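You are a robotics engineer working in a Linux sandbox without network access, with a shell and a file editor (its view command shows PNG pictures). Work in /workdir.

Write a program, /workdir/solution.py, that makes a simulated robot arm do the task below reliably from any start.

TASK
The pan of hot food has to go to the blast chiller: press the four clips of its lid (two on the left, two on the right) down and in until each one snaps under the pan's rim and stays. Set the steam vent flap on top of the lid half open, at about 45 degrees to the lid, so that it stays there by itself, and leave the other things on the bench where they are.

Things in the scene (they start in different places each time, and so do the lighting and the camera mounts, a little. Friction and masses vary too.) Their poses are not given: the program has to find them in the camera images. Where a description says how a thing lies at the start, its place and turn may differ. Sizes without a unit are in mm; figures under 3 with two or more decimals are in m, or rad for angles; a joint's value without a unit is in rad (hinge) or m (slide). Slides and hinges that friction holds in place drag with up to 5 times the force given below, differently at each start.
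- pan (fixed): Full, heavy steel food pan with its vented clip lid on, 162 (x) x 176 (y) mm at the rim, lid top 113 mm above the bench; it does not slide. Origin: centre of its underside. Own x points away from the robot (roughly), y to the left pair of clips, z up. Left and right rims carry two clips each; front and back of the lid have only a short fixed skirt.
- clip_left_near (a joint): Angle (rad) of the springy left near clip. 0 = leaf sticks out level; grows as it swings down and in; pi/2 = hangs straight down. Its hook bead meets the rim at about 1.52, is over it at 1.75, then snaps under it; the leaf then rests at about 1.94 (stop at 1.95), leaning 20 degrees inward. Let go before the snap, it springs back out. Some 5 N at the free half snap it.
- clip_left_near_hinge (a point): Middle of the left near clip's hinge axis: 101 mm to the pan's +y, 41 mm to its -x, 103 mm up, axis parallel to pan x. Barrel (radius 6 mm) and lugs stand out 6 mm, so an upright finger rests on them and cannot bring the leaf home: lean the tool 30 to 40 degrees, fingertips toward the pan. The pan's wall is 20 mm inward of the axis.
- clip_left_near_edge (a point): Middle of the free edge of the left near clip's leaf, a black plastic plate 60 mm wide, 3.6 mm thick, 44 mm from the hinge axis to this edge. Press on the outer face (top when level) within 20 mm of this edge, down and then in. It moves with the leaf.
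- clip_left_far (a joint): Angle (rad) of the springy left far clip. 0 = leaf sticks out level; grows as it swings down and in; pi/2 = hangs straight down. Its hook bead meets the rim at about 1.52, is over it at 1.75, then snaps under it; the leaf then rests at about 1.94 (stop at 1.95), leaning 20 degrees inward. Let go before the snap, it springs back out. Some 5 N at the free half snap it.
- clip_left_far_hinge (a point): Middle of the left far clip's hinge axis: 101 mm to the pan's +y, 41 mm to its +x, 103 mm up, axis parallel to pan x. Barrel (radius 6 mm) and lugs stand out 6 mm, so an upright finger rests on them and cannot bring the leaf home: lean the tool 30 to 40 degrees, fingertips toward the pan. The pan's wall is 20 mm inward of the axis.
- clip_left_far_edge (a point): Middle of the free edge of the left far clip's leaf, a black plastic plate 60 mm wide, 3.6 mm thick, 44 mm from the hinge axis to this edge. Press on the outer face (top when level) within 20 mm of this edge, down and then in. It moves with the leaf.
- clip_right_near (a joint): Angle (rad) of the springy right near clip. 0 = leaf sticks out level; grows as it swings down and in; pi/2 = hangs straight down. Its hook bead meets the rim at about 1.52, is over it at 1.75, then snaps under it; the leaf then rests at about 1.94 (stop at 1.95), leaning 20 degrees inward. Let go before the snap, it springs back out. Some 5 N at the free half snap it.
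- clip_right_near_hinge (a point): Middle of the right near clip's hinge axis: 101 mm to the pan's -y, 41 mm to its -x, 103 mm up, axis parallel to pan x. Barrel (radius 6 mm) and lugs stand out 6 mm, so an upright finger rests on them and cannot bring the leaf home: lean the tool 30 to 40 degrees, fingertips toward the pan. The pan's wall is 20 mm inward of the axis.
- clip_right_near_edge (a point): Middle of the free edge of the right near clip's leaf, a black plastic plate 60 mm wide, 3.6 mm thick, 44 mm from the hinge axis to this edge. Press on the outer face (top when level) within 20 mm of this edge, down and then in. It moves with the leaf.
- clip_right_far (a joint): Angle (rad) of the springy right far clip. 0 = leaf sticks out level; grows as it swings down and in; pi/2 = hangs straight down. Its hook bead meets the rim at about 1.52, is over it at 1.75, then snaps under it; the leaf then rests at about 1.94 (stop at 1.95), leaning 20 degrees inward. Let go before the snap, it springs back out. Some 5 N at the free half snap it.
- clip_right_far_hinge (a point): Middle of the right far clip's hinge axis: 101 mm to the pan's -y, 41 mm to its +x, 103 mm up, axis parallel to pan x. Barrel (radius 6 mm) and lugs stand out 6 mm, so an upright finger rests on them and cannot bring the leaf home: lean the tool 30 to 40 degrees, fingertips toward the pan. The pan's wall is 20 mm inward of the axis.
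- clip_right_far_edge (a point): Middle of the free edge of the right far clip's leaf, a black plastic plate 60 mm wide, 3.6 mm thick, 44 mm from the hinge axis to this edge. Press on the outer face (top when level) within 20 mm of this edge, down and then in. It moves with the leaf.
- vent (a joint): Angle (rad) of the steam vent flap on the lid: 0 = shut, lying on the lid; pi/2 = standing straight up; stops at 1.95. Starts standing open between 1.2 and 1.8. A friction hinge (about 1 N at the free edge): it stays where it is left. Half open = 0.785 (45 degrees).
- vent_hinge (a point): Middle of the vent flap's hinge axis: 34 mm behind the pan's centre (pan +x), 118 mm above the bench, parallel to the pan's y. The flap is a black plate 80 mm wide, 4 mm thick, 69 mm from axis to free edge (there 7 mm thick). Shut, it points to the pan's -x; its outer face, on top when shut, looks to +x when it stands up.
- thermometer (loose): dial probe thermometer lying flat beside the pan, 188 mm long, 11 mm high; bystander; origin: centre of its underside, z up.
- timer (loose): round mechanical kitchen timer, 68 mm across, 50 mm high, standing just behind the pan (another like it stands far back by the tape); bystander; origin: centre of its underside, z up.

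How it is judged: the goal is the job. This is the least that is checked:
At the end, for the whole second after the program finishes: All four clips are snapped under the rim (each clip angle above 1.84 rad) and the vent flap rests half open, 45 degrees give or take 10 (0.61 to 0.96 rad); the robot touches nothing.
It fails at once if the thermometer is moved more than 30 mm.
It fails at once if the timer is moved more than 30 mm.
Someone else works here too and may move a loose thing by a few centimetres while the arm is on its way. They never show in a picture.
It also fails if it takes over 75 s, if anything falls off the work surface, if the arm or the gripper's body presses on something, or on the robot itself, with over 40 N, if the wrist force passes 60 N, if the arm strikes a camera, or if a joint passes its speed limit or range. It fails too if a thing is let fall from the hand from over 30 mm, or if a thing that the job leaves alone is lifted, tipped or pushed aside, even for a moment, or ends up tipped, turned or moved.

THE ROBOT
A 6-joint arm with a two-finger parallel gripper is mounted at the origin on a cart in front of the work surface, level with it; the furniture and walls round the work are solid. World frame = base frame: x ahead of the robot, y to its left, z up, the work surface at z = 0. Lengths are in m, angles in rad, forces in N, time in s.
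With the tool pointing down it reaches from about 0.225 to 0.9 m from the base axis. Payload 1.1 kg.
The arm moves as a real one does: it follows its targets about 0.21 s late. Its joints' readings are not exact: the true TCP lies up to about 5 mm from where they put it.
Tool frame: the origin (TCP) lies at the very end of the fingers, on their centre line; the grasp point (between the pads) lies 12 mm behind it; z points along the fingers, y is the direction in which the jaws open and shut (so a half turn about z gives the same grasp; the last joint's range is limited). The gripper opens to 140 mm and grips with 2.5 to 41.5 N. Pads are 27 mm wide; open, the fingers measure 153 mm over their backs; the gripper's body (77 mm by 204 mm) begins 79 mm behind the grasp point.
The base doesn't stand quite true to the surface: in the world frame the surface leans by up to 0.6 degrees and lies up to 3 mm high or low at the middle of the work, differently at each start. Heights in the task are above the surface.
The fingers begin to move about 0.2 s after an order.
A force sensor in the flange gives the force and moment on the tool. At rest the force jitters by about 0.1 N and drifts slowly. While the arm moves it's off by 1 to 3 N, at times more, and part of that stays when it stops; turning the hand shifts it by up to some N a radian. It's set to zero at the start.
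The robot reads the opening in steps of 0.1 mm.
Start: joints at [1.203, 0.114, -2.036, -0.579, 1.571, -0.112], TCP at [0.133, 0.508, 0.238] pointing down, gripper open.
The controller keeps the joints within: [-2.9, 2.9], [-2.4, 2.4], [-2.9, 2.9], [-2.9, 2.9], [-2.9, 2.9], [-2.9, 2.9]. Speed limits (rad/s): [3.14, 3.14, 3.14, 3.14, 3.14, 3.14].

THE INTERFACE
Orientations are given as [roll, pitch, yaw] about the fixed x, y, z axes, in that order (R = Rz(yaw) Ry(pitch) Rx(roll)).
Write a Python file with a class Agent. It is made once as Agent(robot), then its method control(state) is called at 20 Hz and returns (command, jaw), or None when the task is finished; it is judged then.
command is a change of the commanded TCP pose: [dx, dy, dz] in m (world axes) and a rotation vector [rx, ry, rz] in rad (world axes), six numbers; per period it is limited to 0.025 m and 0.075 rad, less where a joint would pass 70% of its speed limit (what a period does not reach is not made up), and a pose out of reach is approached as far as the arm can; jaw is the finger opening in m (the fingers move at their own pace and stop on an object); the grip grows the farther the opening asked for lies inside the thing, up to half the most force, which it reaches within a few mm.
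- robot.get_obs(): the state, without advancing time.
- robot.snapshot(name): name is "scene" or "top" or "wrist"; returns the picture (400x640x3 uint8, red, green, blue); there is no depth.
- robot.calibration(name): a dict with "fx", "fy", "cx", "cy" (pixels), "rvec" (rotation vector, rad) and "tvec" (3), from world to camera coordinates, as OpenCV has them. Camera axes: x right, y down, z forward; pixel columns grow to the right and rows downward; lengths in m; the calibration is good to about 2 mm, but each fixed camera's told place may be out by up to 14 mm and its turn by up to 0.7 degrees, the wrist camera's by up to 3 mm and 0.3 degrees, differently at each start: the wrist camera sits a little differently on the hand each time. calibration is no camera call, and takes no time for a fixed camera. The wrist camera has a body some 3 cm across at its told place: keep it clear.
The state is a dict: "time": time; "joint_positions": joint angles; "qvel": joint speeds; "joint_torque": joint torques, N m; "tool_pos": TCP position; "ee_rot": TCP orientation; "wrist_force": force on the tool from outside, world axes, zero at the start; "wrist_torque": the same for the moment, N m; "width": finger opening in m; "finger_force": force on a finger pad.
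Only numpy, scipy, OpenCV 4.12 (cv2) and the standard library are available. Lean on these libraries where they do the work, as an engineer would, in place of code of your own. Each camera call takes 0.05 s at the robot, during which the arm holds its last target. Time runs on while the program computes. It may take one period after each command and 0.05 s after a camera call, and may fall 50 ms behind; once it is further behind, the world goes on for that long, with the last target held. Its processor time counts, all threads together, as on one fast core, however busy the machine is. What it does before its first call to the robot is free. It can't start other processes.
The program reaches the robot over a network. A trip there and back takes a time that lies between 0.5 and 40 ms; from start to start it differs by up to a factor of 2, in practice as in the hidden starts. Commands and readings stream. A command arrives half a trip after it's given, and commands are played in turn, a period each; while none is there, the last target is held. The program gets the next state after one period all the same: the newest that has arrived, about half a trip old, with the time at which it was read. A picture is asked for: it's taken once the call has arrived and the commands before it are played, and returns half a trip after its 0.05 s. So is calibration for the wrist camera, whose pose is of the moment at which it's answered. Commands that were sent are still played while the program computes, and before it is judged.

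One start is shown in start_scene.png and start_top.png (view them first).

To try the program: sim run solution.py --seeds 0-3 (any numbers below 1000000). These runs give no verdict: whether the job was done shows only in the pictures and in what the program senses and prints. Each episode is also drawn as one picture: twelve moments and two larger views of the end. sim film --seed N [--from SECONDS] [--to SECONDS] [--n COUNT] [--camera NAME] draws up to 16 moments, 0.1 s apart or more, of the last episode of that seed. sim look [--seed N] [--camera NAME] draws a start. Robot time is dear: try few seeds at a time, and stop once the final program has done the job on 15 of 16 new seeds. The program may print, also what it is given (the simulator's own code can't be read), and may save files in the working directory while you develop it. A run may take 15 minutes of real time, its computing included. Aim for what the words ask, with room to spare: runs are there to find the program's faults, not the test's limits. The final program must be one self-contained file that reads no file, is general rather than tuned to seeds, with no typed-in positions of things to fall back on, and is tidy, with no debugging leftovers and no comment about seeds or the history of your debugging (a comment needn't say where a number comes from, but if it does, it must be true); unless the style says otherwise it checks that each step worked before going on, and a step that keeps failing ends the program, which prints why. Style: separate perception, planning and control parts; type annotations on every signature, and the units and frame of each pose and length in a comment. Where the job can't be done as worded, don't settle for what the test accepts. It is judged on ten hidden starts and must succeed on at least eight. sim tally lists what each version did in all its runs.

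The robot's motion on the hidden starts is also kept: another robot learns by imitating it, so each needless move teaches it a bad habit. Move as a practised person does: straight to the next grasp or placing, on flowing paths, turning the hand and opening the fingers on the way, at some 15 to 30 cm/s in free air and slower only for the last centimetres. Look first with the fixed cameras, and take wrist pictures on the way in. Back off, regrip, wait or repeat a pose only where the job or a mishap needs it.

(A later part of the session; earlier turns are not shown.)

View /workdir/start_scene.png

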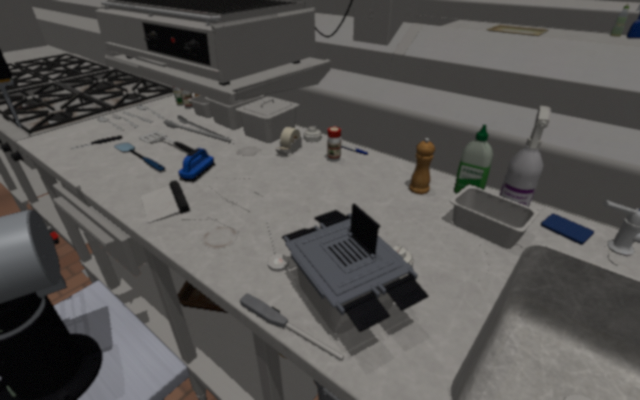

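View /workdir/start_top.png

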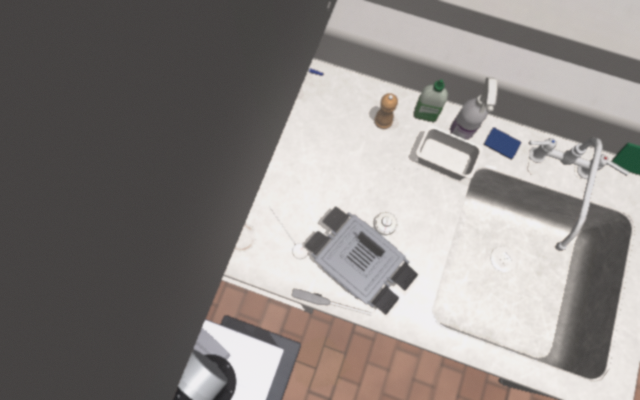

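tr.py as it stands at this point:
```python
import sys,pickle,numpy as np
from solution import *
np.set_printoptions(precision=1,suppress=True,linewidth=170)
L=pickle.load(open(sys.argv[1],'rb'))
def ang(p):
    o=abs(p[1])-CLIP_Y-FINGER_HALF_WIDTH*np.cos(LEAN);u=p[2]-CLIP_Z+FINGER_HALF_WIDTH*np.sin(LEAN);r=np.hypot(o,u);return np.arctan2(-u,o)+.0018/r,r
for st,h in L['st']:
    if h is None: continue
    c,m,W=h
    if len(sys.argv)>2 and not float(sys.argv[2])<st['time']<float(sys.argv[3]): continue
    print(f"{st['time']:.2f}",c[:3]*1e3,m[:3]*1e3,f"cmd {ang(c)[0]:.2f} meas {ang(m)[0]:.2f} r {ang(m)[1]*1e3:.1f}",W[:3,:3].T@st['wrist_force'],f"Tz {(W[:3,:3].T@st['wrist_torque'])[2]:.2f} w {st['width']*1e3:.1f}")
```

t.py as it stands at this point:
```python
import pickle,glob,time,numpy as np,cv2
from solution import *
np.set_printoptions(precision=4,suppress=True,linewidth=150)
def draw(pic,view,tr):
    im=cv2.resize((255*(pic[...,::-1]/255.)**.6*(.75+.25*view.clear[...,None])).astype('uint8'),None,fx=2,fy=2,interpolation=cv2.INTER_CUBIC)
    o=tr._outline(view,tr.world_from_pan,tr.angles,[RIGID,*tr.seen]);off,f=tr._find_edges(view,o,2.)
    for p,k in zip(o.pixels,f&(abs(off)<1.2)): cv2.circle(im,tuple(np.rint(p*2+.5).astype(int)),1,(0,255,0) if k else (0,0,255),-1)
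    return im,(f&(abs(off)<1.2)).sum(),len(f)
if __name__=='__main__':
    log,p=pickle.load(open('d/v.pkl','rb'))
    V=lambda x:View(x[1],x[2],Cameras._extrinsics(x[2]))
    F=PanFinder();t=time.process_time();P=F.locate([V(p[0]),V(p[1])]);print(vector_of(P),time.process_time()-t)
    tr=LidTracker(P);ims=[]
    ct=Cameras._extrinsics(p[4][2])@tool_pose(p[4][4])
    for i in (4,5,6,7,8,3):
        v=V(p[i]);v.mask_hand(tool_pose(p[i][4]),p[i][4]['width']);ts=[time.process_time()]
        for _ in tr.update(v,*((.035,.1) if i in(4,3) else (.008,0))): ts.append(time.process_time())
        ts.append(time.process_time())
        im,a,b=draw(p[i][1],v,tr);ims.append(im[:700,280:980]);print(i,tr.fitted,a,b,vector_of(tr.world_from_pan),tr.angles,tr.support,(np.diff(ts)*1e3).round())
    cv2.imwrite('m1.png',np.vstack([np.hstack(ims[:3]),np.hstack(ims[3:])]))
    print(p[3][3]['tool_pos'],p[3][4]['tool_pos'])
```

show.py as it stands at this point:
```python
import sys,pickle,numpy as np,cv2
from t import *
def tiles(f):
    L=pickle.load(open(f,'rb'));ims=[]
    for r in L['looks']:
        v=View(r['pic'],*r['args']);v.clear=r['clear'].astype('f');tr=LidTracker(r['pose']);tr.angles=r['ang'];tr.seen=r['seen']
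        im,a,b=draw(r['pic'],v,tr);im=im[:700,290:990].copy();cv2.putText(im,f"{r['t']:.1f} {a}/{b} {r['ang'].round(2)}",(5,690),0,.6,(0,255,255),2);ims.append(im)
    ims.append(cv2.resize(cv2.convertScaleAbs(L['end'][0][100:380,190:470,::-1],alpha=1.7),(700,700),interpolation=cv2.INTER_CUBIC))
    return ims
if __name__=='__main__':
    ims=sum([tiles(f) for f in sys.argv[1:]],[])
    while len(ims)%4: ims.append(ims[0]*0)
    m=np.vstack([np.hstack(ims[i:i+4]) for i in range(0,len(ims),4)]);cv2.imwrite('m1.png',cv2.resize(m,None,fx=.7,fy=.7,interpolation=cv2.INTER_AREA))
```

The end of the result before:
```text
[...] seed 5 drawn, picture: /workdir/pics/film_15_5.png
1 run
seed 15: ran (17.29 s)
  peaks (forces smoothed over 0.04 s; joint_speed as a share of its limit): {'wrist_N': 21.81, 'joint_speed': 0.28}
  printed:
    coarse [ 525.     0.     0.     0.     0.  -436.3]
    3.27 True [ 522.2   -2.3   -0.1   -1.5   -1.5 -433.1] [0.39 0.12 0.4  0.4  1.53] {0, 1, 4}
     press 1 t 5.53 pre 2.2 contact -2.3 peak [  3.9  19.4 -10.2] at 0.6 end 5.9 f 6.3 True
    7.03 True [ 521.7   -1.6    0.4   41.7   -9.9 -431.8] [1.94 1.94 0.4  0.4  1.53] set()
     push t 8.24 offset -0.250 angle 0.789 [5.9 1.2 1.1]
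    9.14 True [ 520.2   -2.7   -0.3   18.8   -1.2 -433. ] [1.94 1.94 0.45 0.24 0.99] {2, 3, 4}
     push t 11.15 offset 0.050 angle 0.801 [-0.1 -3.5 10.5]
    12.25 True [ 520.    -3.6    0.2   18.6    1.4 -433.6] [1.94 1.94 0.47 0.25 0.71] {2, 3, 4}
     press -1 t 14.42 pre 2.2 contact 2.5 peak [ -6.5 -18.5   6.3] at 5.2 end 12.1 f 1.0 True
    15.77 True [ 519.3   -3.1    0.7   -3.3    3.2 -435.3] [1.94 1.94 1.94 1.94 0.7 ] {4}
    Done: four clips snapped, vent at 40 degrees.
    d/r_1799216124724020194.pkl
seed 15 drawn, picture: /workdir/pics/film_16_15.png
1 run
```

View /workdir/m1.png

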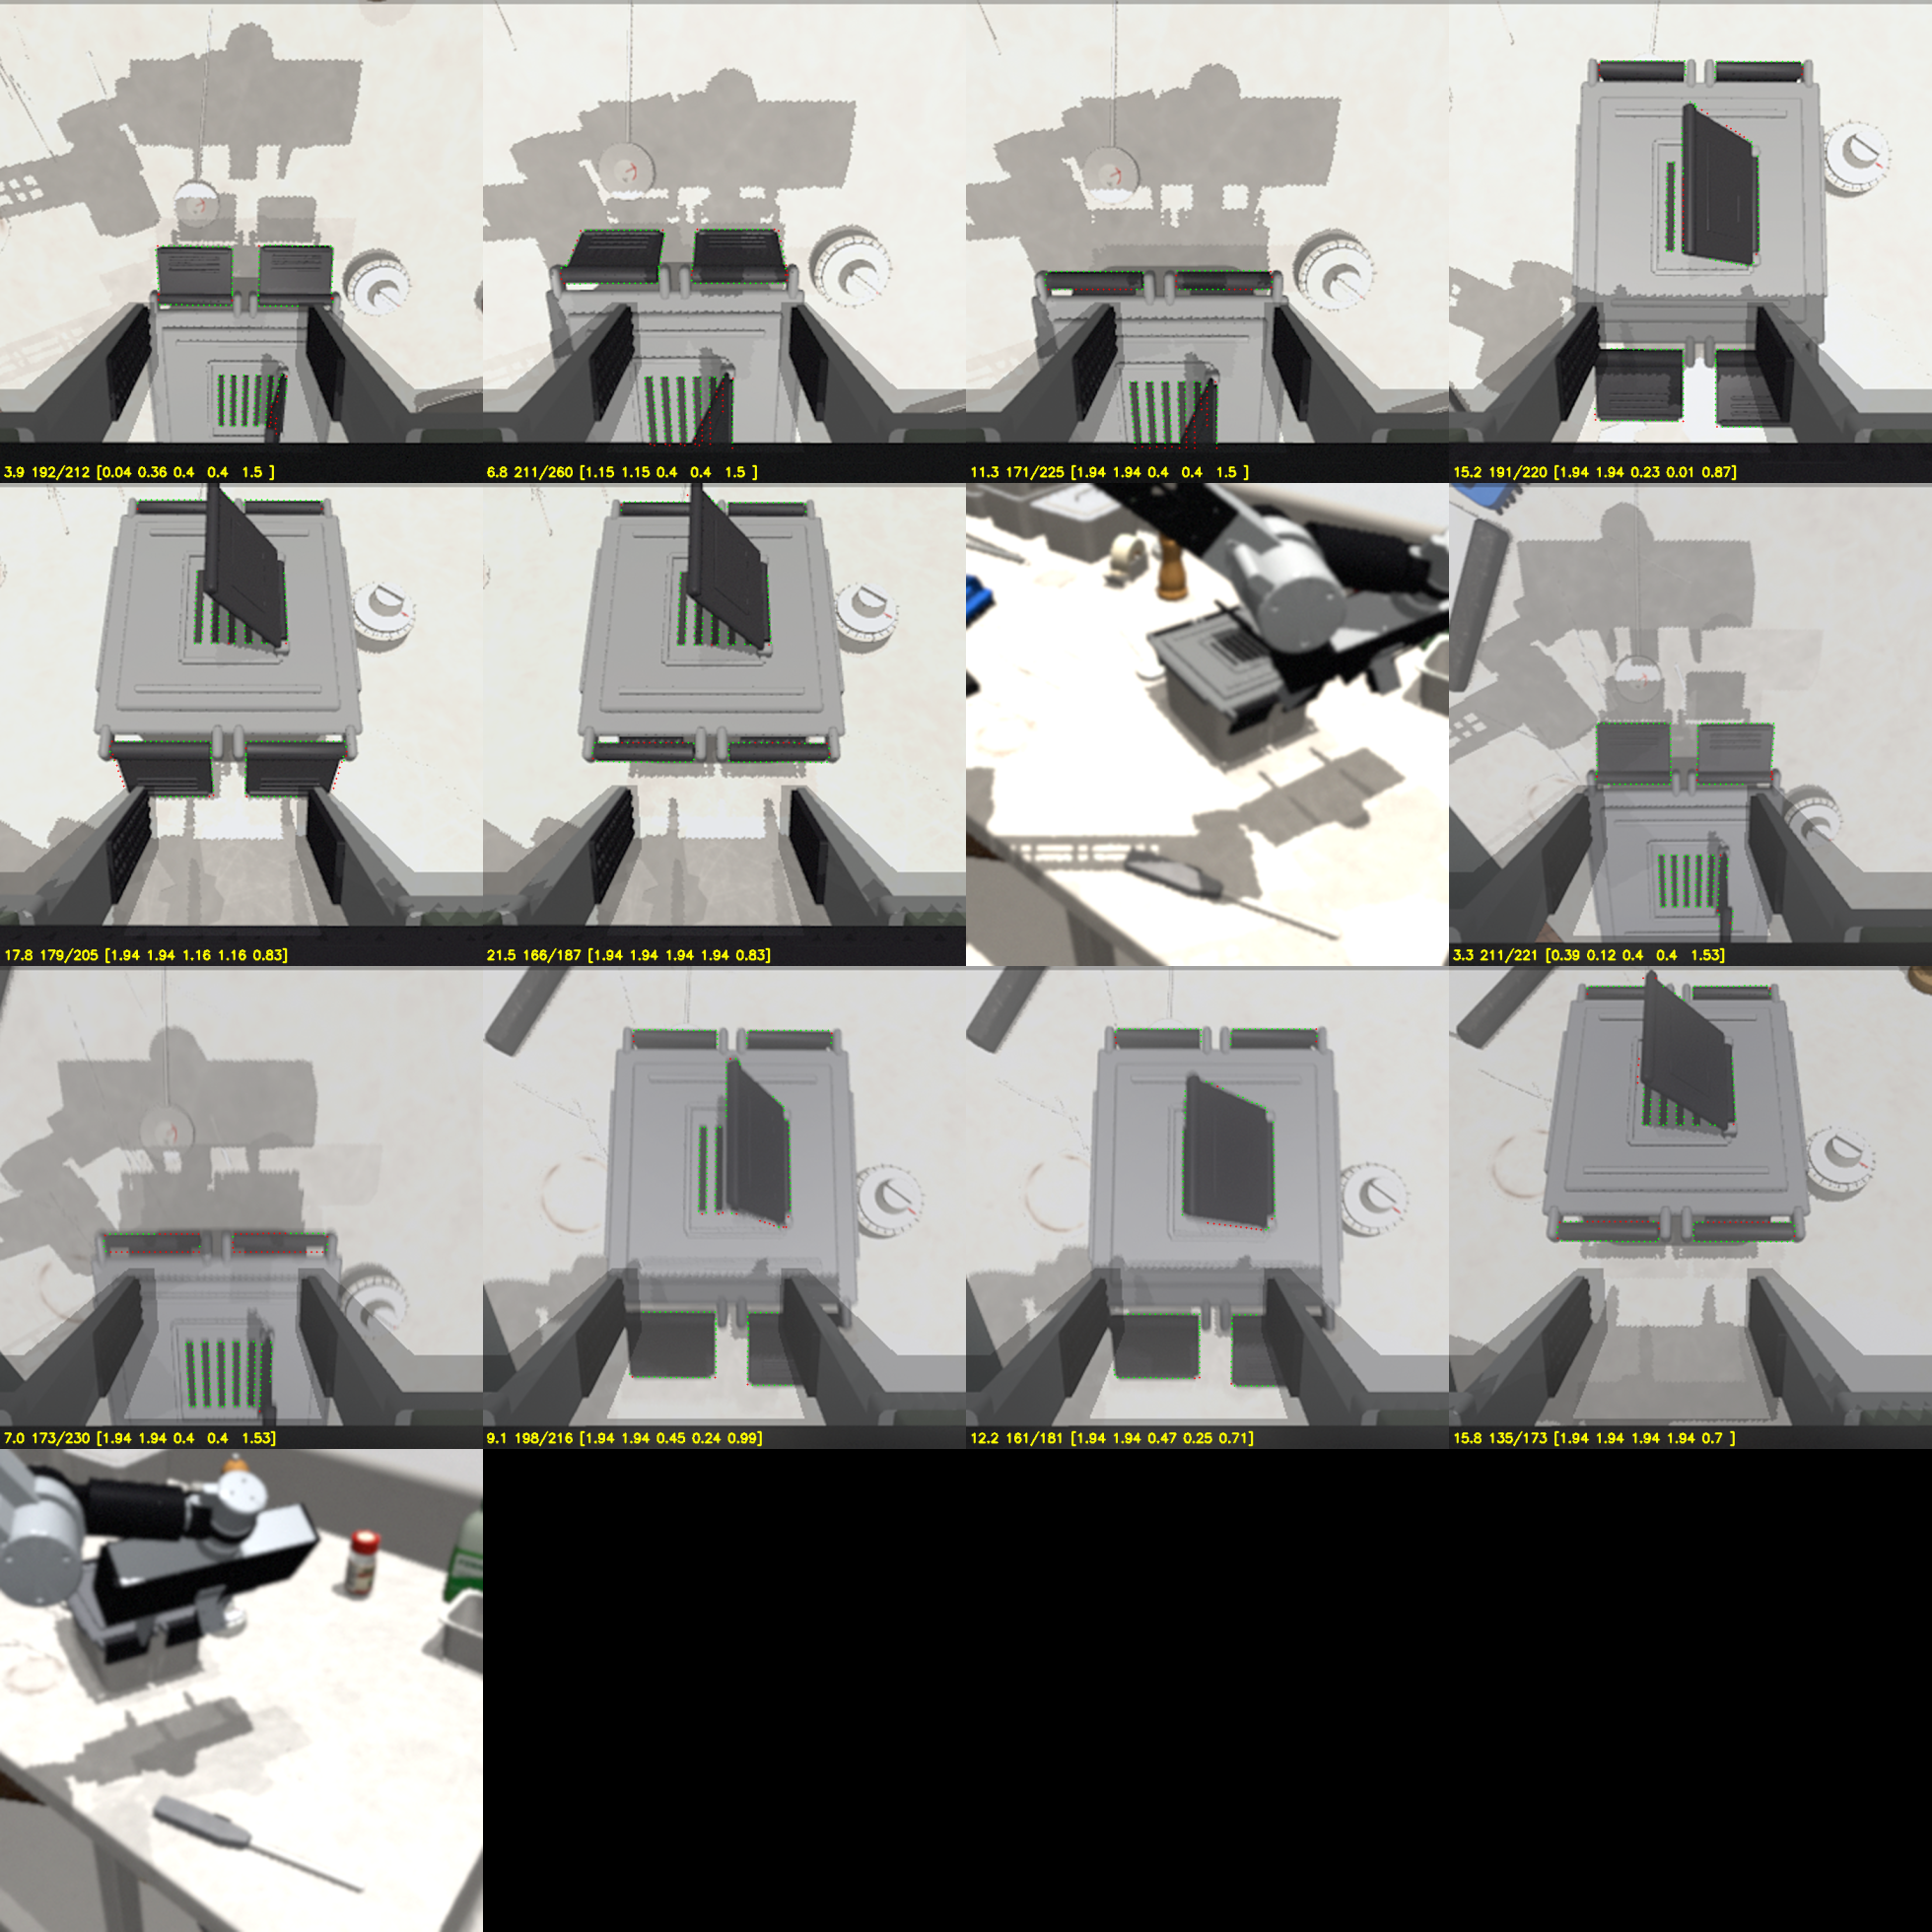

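```bash
cd /workdir; F=($(ls d/r_*|tail -2)); python tr.py ${F[0]} 12.2 14.9 | cut -c1-52,78-; sim film --seed 5 --from 12.6 --to 15.3 --n 12 --camera wrist
```

```text
12.22 [-16.    0.  169.5] [ -0.4   1.6 171.3] cmd -2.8 0.8 0.9] Tz 0.00 w 75.5
12.27 [-19.8   0.  168.6] [ -4.3   1.5 171.4] cmd -2.1 0.4 0.7] Tz 0.02 w 75.5
12.32 [-24.1   0.  167. ] [ -8.2   1.4 171.2] cmd -20.1  0.2  0.1] Tz 0.02 w 75.5
12.37 [-27.8   0.  165.3] [-12.2   1.3 170.6] cmd -2.4 0.1 0.2] Tz 0.00 w 75.5
12.42 [-29.9   0.  164.1] [-16.1   1.2 169.7] cmd -2.4 0.1 0.8] Tz 0.03 w 75.5
12.47 [-31.5   0.  163.2] [-19.8   1.1 168.7] cmd -2.  1.1 0.7] Tz 0.01 w 75.5
12.52 [-32.8   0.  162.3] [-22.8   1.1 167.8] cmd -2.6 0.1 1. ] Tz 0.02 w 75.5
12.57 [-34.    0.  161.6] [-25.5   1.1 166.8] cmd -2.6 0.4 1.1] Tz 0.07 w 75.5
12.62 [-35.    0.  160.9] [-27.8   1.1 165.8] cmd -2.9 0.6 2.2] Tz 0.08 w 75.5
12.67 [-35.9   0.  160.3] [-29.7   1.  164.8] cmd -2.9 0.2 1.6] Tz 0.05 w 75.5
12.72 [-36.7   0.  159.7] [-31.3   1.  163.9] cmd -2.5 1.1 2.2] Tz 0.06 w 75.5
12.77 [-37.4   0.  159.1] [-32.7   1.  163.1] cmd -2.2 1.  2.7] Tz 0.04 w 75.5
12.82 [-38.2   0.  158.4] [-33.8   1.  162.4] cmd -2.2 1.3 3. ] Tz 0.06 w 75.5
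12.87 [-38.9   0.  157.7] [-34.8   0.9 161.7] cmd -2.7 1.5 2.9] Tz 0.06 w 75.5
12.92 [-39.7   0.  157. ] [-35.7   0.9 161.1] cmd -2.6 1.1 3.1] Tz 0.07 w 75.5
12.97 [-40.6   0.  156.1] [-36.5   0.9 160.5] cmd -2.8 1.1 3.2] Tz 0.06 w 75.5
13.02 [-41.5   0.  155.1] [-37.4   0.9 159.8] cmd -2.5 0.8 3.7] Tz 0.07 w 75.5
13.07 [-42.4   0.  154. ] [-38.2   0.8 159.1] cmd -2.5 1.  4.2] Tz 0.05 w 75.5
13.12 [-43.4   0.  152.8] [-39.    0.8 158.3] cmd -2.3 1.1 4.1] Tz 0.07 w 75.5
13.17 [-44.3   0.  151.5] [-39.8   0.8 157.5] cmd -2.1 1.1 4.8] Tz 0.07 w 75.5
13.22 [-45.3   0.  150.2] [-40.8   0.7 156.5] cmd -2.2 0.8 5. ] Tz 0.07 w 75.5
13.27 [-46.2   0.  148.9] [-41.7   0.7 155.5] cmd -2.8 0.9 5.5] Tz 0.08 w 75.5
13.32 [-47.1   0.  147.6] [-42.4   0.7 154.7] cmd -2.3 1.5 6.4] Tz 0.07 w 75.5
13.37 [-47.9   0.  146.3] [-43.1   0.7 153.9] cmd -2.3 1.4 6.8] Tz 0.07 w 75.5
13.42 [-48.8   0.  145.1] [-43.8   0.7 153.2] cmd -2.6 1.  7.6] Tz 0.08 w 75.5
13.47 [-49.5   0.  143.9] [-44.4   0.6 152.4] cmd -2.6 1.2 8.5] Tz 0.10 w 75.5
13.52 [-50.2   0.  142.9] [-45.    0.6 151.5] cmd -2.  1.4 9. ] Tz 0.08 w 75.5
13.57 [-50.8   0.  141.9] [-45.6   0.6 150.6] cmd -20.5  1.3 10.4] Tz 0.09 w 75.5
13.62 [-51.3   0.  141.1] [-46.2   0.6 149.8] cmd -20.4  1.5 10.6] Tz 0.08 w 75.5
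13.67 [-51.7   0.  140.5] [-46.7   0.6 149. ] cmd -20.6  1.  11.5] Tz 0.08 w 75.5
13.72 [-51.9   0.  140.1] [-47.1   0.6 148.2] cmd -20.9  1.1 11.7] Tz 0.09 w 75.5
13.77 [-52.1   0.  139.8] [-47.5   0.6 147.6] cmd -21.1  1.3 12.7] Tz 0.09 w 75.5
13.82 [-52.1   0.  139.8] [-47.8   0.6 147.1] cmd -21.1  1.7 13.1] Tz 0.08 w 75.5
13.87 [-52.1   0.  139.8] [-48.1   0.6 146.7] cmd -21.4  1.5 13.8] Tz 0.10 w 75.5
13.92 [-52.1   0.  139.8] [-48.3   0.6 146.4] cmd -21.9  1.7 14.4] Tz 0.11 w 75.5
13.97 [-52.1   0.  139.8] [-48.4   0.6 146.2] cmd -22.1  1.6 14.9] Tz 0.11 w 75.5
14.02 [-52.1   0.  139.8] [-48.4   0.6 146.1] cmd -21.9  1.7 15. ] Tz 0.08 w 75.5
14.07 [-51.7   0.  140.3] [-48.5   0.6 146. ] cmd -22.1  1.4 14.9] Tz 0.12 w 75.5
14.12 [-50.6   0.  141.8] [-48.5   0.6 146. ] cmd -22.   1.7 14.9] Tz 0.09 w 75.5
14.17 [-49.   0. 144.] [-48.5   0.6 146. ] cmd -2.72  1.6 14.4] Tz 0.11 w 75.5
14.22 [-46.8   0.  146.8] [-48.5   0.5 146. ] cmd -21.7  1.5 13.6] Tz 0.10 w 75.5
14.27 [-44.4   0.  150. ] [-48.5   0.6 146.2] cmd -20.8  1.6 10.4] Tz 0.08 w 75.5
14.32 [-41.8   0.  153.3] [-48.2   0.5 146.6] cmd -20.9  1.3  9.2] Tz 0.08 w 75.5
14.37 [-39.1   0.  156.7] [-47.2   0.5 147.8] cmd -20.7  0.8  7.2] Tz 0.05 w 75.5
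14.42 [-36.4   0.  159.9] [-45.8   0.5 149.4] cmd -2.3 0.7 5.6] Tz 0.05 w 75.5
14.47 [-34.    0.  162.7] [-44.1   0.5 151.4] cmd -2.8 0.3 3.2] Tz 0.03 w 75.5
14.52 [-31.8   0.  164.9] [-42.3   0.4 153.4] cmd -2.5 0.6 0.7] Tz 0.00 w 75.5
14.57 [-29.9  -1.  166.7] [-40.4   0.5 155.6] cmd -21.   0.2 -0.3] Tz -0.01 w 75.5
14.62 [-28.1  -5.2 168.5] [-38.4   0.4 157.9] cmd -20.7  0.5 -0. ] Tz -0.00 w 75.5
14.67 [-26.3 -12.  170.3] [-36.    0.2 160.4] cmd -20.2  0.5 -0.3] Tz -0.00 w 75.5
14.72 [-24.6 -20.8 172. ] [-33.6  -0.9 162.9] cmd -2.5 1.3 0.2] Tz 0.02 w 75.5
14.77 [-22.8 -31.  173.6] [-31.3  -3.8 165.4] cmd -2.3 1.2 0.8] Tz 0.02 w 75.5
14.82 [-21.1 -41.8 175. ] [-29.2  -8.5 167.5] cmd -2.5 0.4 0.5] Tz 0.00 w 75.5
14.87 [-19.5 -52.7 176.2] [-27.4 -15.1 169.3] cmd -2.9 0.3 0.8] Tz 0.03 w 75.5
picture: /workdir/pics/part_1_5.png
```

View /workdir/pics/part_1_5.png

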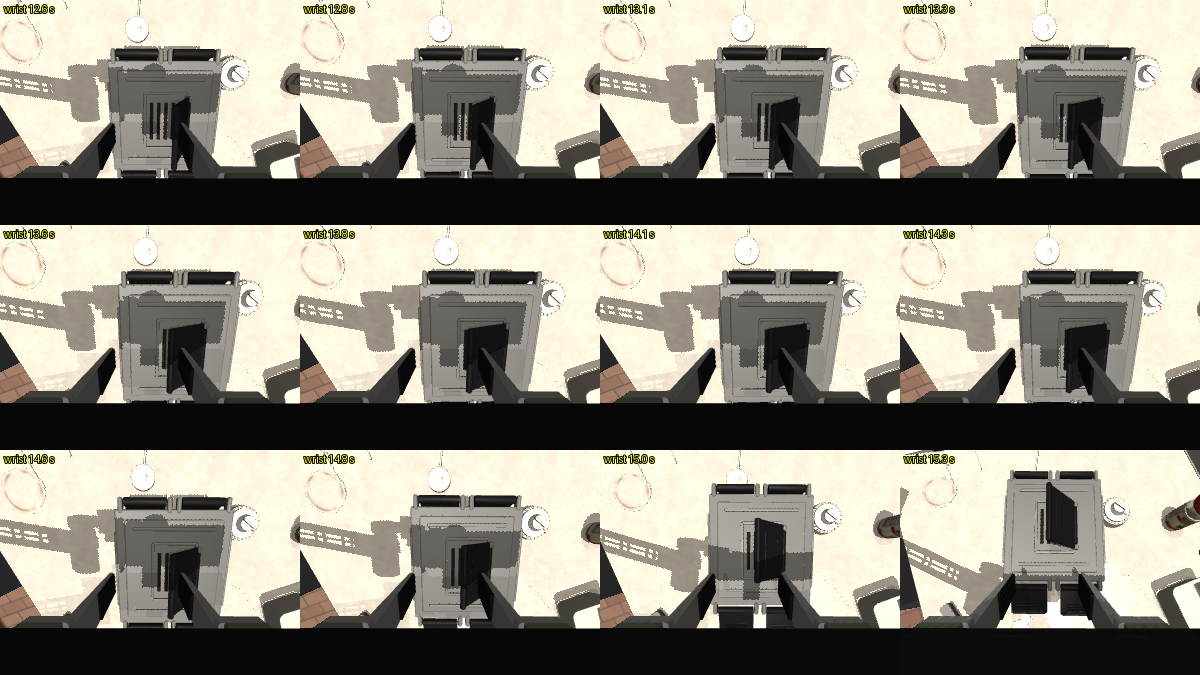

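```bash
cd /workdir; cat > vf.py <<'E'
import glob,pickle,sys
from t import *
np.set_printoptions(precision=1)
A=np.array([1.3,1.2,1.1,1.0,.9,.85,.8,.75,.7,.65,.6,.55]);print(A.tolist())
for f in sorted(glob.glob('d/r_*'))[int(sys.argv[1]):]:
    L=pickle.load(open(f,'rb'));S=[(s,h) for s,h in L['st'] if h and abs(h[1][1])<.012 and abs(h[1][3])<.05]
    a=np.array([pushed_angle(h[1]) for _,h in S]);F=np.array([h[2][:3,:3].T@s['wrist_force'] for s,h in S]);F-=F[:2].mean(0);k=a.argmin()
    n=F[:,0]*np.sin(a)+F[:,2]*np.cos(a);r=-F[:,0]*np.cos(a)+F[:,2]*np.sin(a)
    I=lambda v:np.interp(A,a[:k+1][::-1],v[:k+1][::-1],left=np.nan)
    print(f[-10:],'min %.2f final %.2f'%(a[k],L['looks'][-1]['ang'][4]),'\n  n',I(n),'\n  r',I(r),'\n  back n',np.interp(A,a[k:],n[k:],left=np.nan,right=np.nan), 'w',max(s['width'] for s,_ in S))
E
python vf.py 0
```

```text
[1.3, 1.2, 1.1, 1.0, 0.9, 0.85, 0.8, 0.75, 0.7, 0.65, 0.6, 0.55]
086548.pkl min 0.89 final 0.96 
  n [4.3 4.6 5.1 5.8 6.7 nan nan nan nan nan nan nan] 
  r [0.5 1.8 3.2 6.4 7.6 nan nan nan nan nan nan nan] 
  back n [ nan  nan  nan -1.1 -0.8  nan  nan  nan  nan  nan  nan  nan] w 0.0756
383012.pkl min 0.75 final 0.80 
  n [1.5 1.2 1.5 2.1 2.9 3.8 3.8 3.4 nan nan nan nan] 
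  r [ 0.4 -0.1  0.8  0.3  0.4 -3.3 -3.4 -3.8  nan  nan  nan  nan] 
  back n [ nan  nan  nan -1.1 -1.1 -1.2 -1.1  3.   nan  nan  nan  nan] w 0.0756
347438.pkl min 0.70 final 0.86 
  n [0.1 0.3 0.4 0.5 0.8 1.8 2.3 2.6 nan nan nan nan] 
  r [-0.5  0.3  1.1  0.7  1.9 -1.3 -1.7 -0.3  nan  nan  nan  nan] 
  back n [ nan  nan  nan -1.4 -1.6 -1.9 -1.6 -1.1  nan  nan  nan  nan] w 0.0756
920507.pkl min 0.72 final 0.79 
  n [3.4 3.4 4.1 4.6 5.  5.2 5.6 5.4 nan nan nan nan] 
  r [ 1.5  1.5  3.2  3.6  3.4 -3.7 -5.6 -7.   nan  nan  nan  nan] 
  back n [ nan  nan  nan -0.7 -0.7 -0.6 -0.8 -1.2  nan  nan  nan  nan] w 0.0756
550801.pkl min 0.66 final 0.78 
  n [3.2 2.9 2.8 2.4 3.6 4.4 5.4 5.6 7.4 nan nan nan] 
  r [1.5 1.1 1.3 0.7 3.4 4.5 4.8 6.  6.2 nan nan nan] 
  back n [ nan  nan  nan -0.3 -0.4 -0.5 -0.3  0.1 -0.   nan  nan  nan] w 0.0756
773638.pkl min 0.65 final 0.81 
  n [0.9 1.8 1.9 1.7 2.4 3.3 3.8 4.6 4.8 nan nan nan] 
  r [ 0.1 -0.1  0.2  0.5  0.9  0.2  0.8  2.2  2.9  nan  nan  nan] 
  back n [ nan  nan  nan  0.  -0.3 -0.4 -0.7 -1.1 -0.4  nan  nan  nan] w 0.075456
003586.pkl min 0.68 final 0.74 
  n [2.7 2.5 3.  4.  5.  5.6 6.  7.  8.2 nan nan nan] 
  r [0.7 1.5 3.  2.3 4.9 5.1 6.  6.8 8.4 nan nan nan] 
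  back n [ nan  nan  nan -0.4 -0.6 -0.4 -0.7 -0.9 -0.3  nan  nan  nan] w 0.0756
325127.pkl min 0.61 final 0.72 
  n [2.6 2.9 3.1 3.9 4.8 5.4 6.  7.2 8.  8.8 nan nan] 
  r [-0.6  0.5  1.8  2.7  4.5  4.9  5.8  6.7  8.3  9.1  nan  nan] 
  back n [ nan  nan  nan -0.3 -0.5 -0.8 -0.7 -0.8 -1.1 -0.5  nan  nan] w 0.0756
274846.pkl min 0.87 final 0.91 
  n [1.7 2.4 2.1 2.8 3.8 nan nan nan nan nan nan nan] 
  r [1.  1.8 2.9 3.4 4.5 nan nan nan nan nan nan nan] 
  back n [ nan  nan  nan  0.1 -0.6  nan  nan  nan  nan  nan  nan  nan] w 0.075456
923251.pkl min 0.70 final 0.72 
  n [4.1 4.7 4.6 5.4 6.2 6.6 8.1 9.  nan nan nan nan] 
  r [-2.1 -2.  -1.8 -1.5  6.8  6.8  7.6  9.4  nan  nan  nan  nan] 
  back n [ nan  nan  nan -0.3 -0.9 -1.  -1.1 -1.1  nan  nan  nan  nan] w 0.0756
494039.pkl min 0.67 final 0.75 
  n [2.5 2.3 3.2 3.8 4.8 5.6 6.  7.8 8.5 nan nan nan] 
  r [-1.4 -0.3  0.6  2.2  3.5  2.2  2.5  5.3  8.   nan  nan  nan] 
  back n [ nan  nan  nan -0.6 -1.  -0.5 -0.1  0.  -0.1  nan  nan  nan] w 0.0756
374381.pkl min 0.52 final 0.83 
  n [0.7 1.1 1.2 1.6 2.3 2.8 3.2 3.8 5.3 6.4 8.  9.8] 
  r [0.4 0.2 0.7 1.2 1.7 2.3 2.9 3.5 4.  5.8 7.1 8.3] 
  back n [ nan  nan  nan -0.2 -0.7 -0.6 -0.3 -0.1  0.9  2.4  4.2  5.9] w 0.075456
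020194.pkl min 0.68 final 0.70 
  n [3.5 3.4 3.8 3.9 4.9 6.  6.5 8.1 9.1 nan nan nan] 
  r [-2.3 -1.5 -1.3 -1.3  1.4  4.8  5.9  6.7  7.6  nan  nan  nan] 
  back n [ nan  nan  nan  0.2 -0.1 -0.5 -0.5 -0.1 -0.1  nan  nan  nan] w 0.0756
```

```bash
cd /workdir; cat > exp.py <<'E'

def _job(s):
    s.cameras=Cameras(s.robot);W=s.finder.locate([s.cameras.fixed("top"),s.cameras.fixed("scene")]);s.lid=LidTracker(W);s.hand=Hand(tool_pose(s.state),W)
    s.hand.follow(plan_first_view(s.hand.place,W));yield from s._look_from("over pan",.035,.1)
    s.hand.follow(plan_vent_entry(LEFT,behind_flap(1.5,.012,NEAR)));yield from s._run_to('end');F0=s.state['wrist_force']
    def go(ws,wait):
        s.hand.follow(ws);yield from s._run_to('end')
        for _ in range(wait): yield s._step()
        v,T=s.cameras.wrist();W=s.lid.world_from_pan;yield from s._fit(v);s.lid.world_from_pan=W
        print('   implied',round(pushed_angle(s._place(T)),3),(W[:3,:3].T@(s.state['wrist_force']-F0)).round(1))
    yield from go([behind_flap(a,0,.05) for a in (1.3,1.1,.95)],2)
    yield from go([behind_flap(.75,0,.04)],2)
    yield from go([behind_flap(.5,0,.04)],2)
    yield from go([behind_flap(.5,0,.04)],14)
    yield from go([behind_flap(.5,.01,.04)],2)
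    yield from go([behind_flap(.5,.03,.04)],2)
    yield from go([behind_flap(.5,.03,.04)],20)
Agent._job=_job
E
cat solution.py dbg_tail.py exp.py > f1.py; sim run f1.py --seeds 5; python show.py $(ls d/r_*|tail -1)
```

View /workdir/m1.png

```text
seed 5: ran (15.14 s)
  peaks (forces smoothed over 0.04 s; joint_speed as a share of its limit): {'wrist_N': 10.24, 'joint_speed': 0.18}
  printed:
    coarse [ 615.  -150.     0.     0.     0.  -349.1]
    4.16 True [ 618.8 -157.5   -3.6    0.1    1.2 -363.5] [0.06 0.29 0.4  0.4  1.5 ] {0, 1}
    7.27 True [ 617.8 -155.7   -2.6    3.4   10.5 -364.1] [-0.01  0.19  0.4   0.4   1.03] {0, 1, 4}
       implied 0.98 [ 0.8 -0.4  2.3]
    8.12 True [ 617.5 -155.4   -2.6    5.8   14.3 -363.4] [-0.04  0.19  0.4   0.4   0.82] {0, 1, 4}
       implied 0.782 [ 0.7 -0.9  5.6]
    9.02 True [ 618.6 -155.7   -2.6    4.7    4.3 -363.4] [-0.01  0.21  0.4   0.4   0.65] {0, 1, 4}
       implied 0.601 [-0.7 -1.  10.5]
    10.22 True [ 617.7 -154.4   -3.    16.2   15.4 -362.1] [0.01 0.21 0.4  0.4  0.63] {0, 1, 4}
       implied 0.597 [-0.6 -1.3 10.8]
    11.07 True [ 618.6 -155.5   -3.2    7.7    4.1 -362.5] [-0.03  0.19  0.4   0.4   0.71] {0, 1, 4}
       implied 0.672 [ 3.2 -1.1  0.1]
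    12.12 True [ 617.7 -155.7   -3.     4.4   12.1 -363.1] [-0.06  0.18  0.4   0.4   0.87] {0, 1, 4}
       implied 1.007 [ 0.3 -0.7 -0.3]
    13.63 True [ 618.  -155.5   -2.8    3.7   10.2 -363.5] [-0.01  0.2   0.4   0.4   0.87] {0, 1, 4}
       implied 1.017 [-0.1 -0.8 -0.3]
    d/r_1799216276579350922.pkl
seed 5 drawn, picture: /workdir/pics/film_17_5.png
1 run
```

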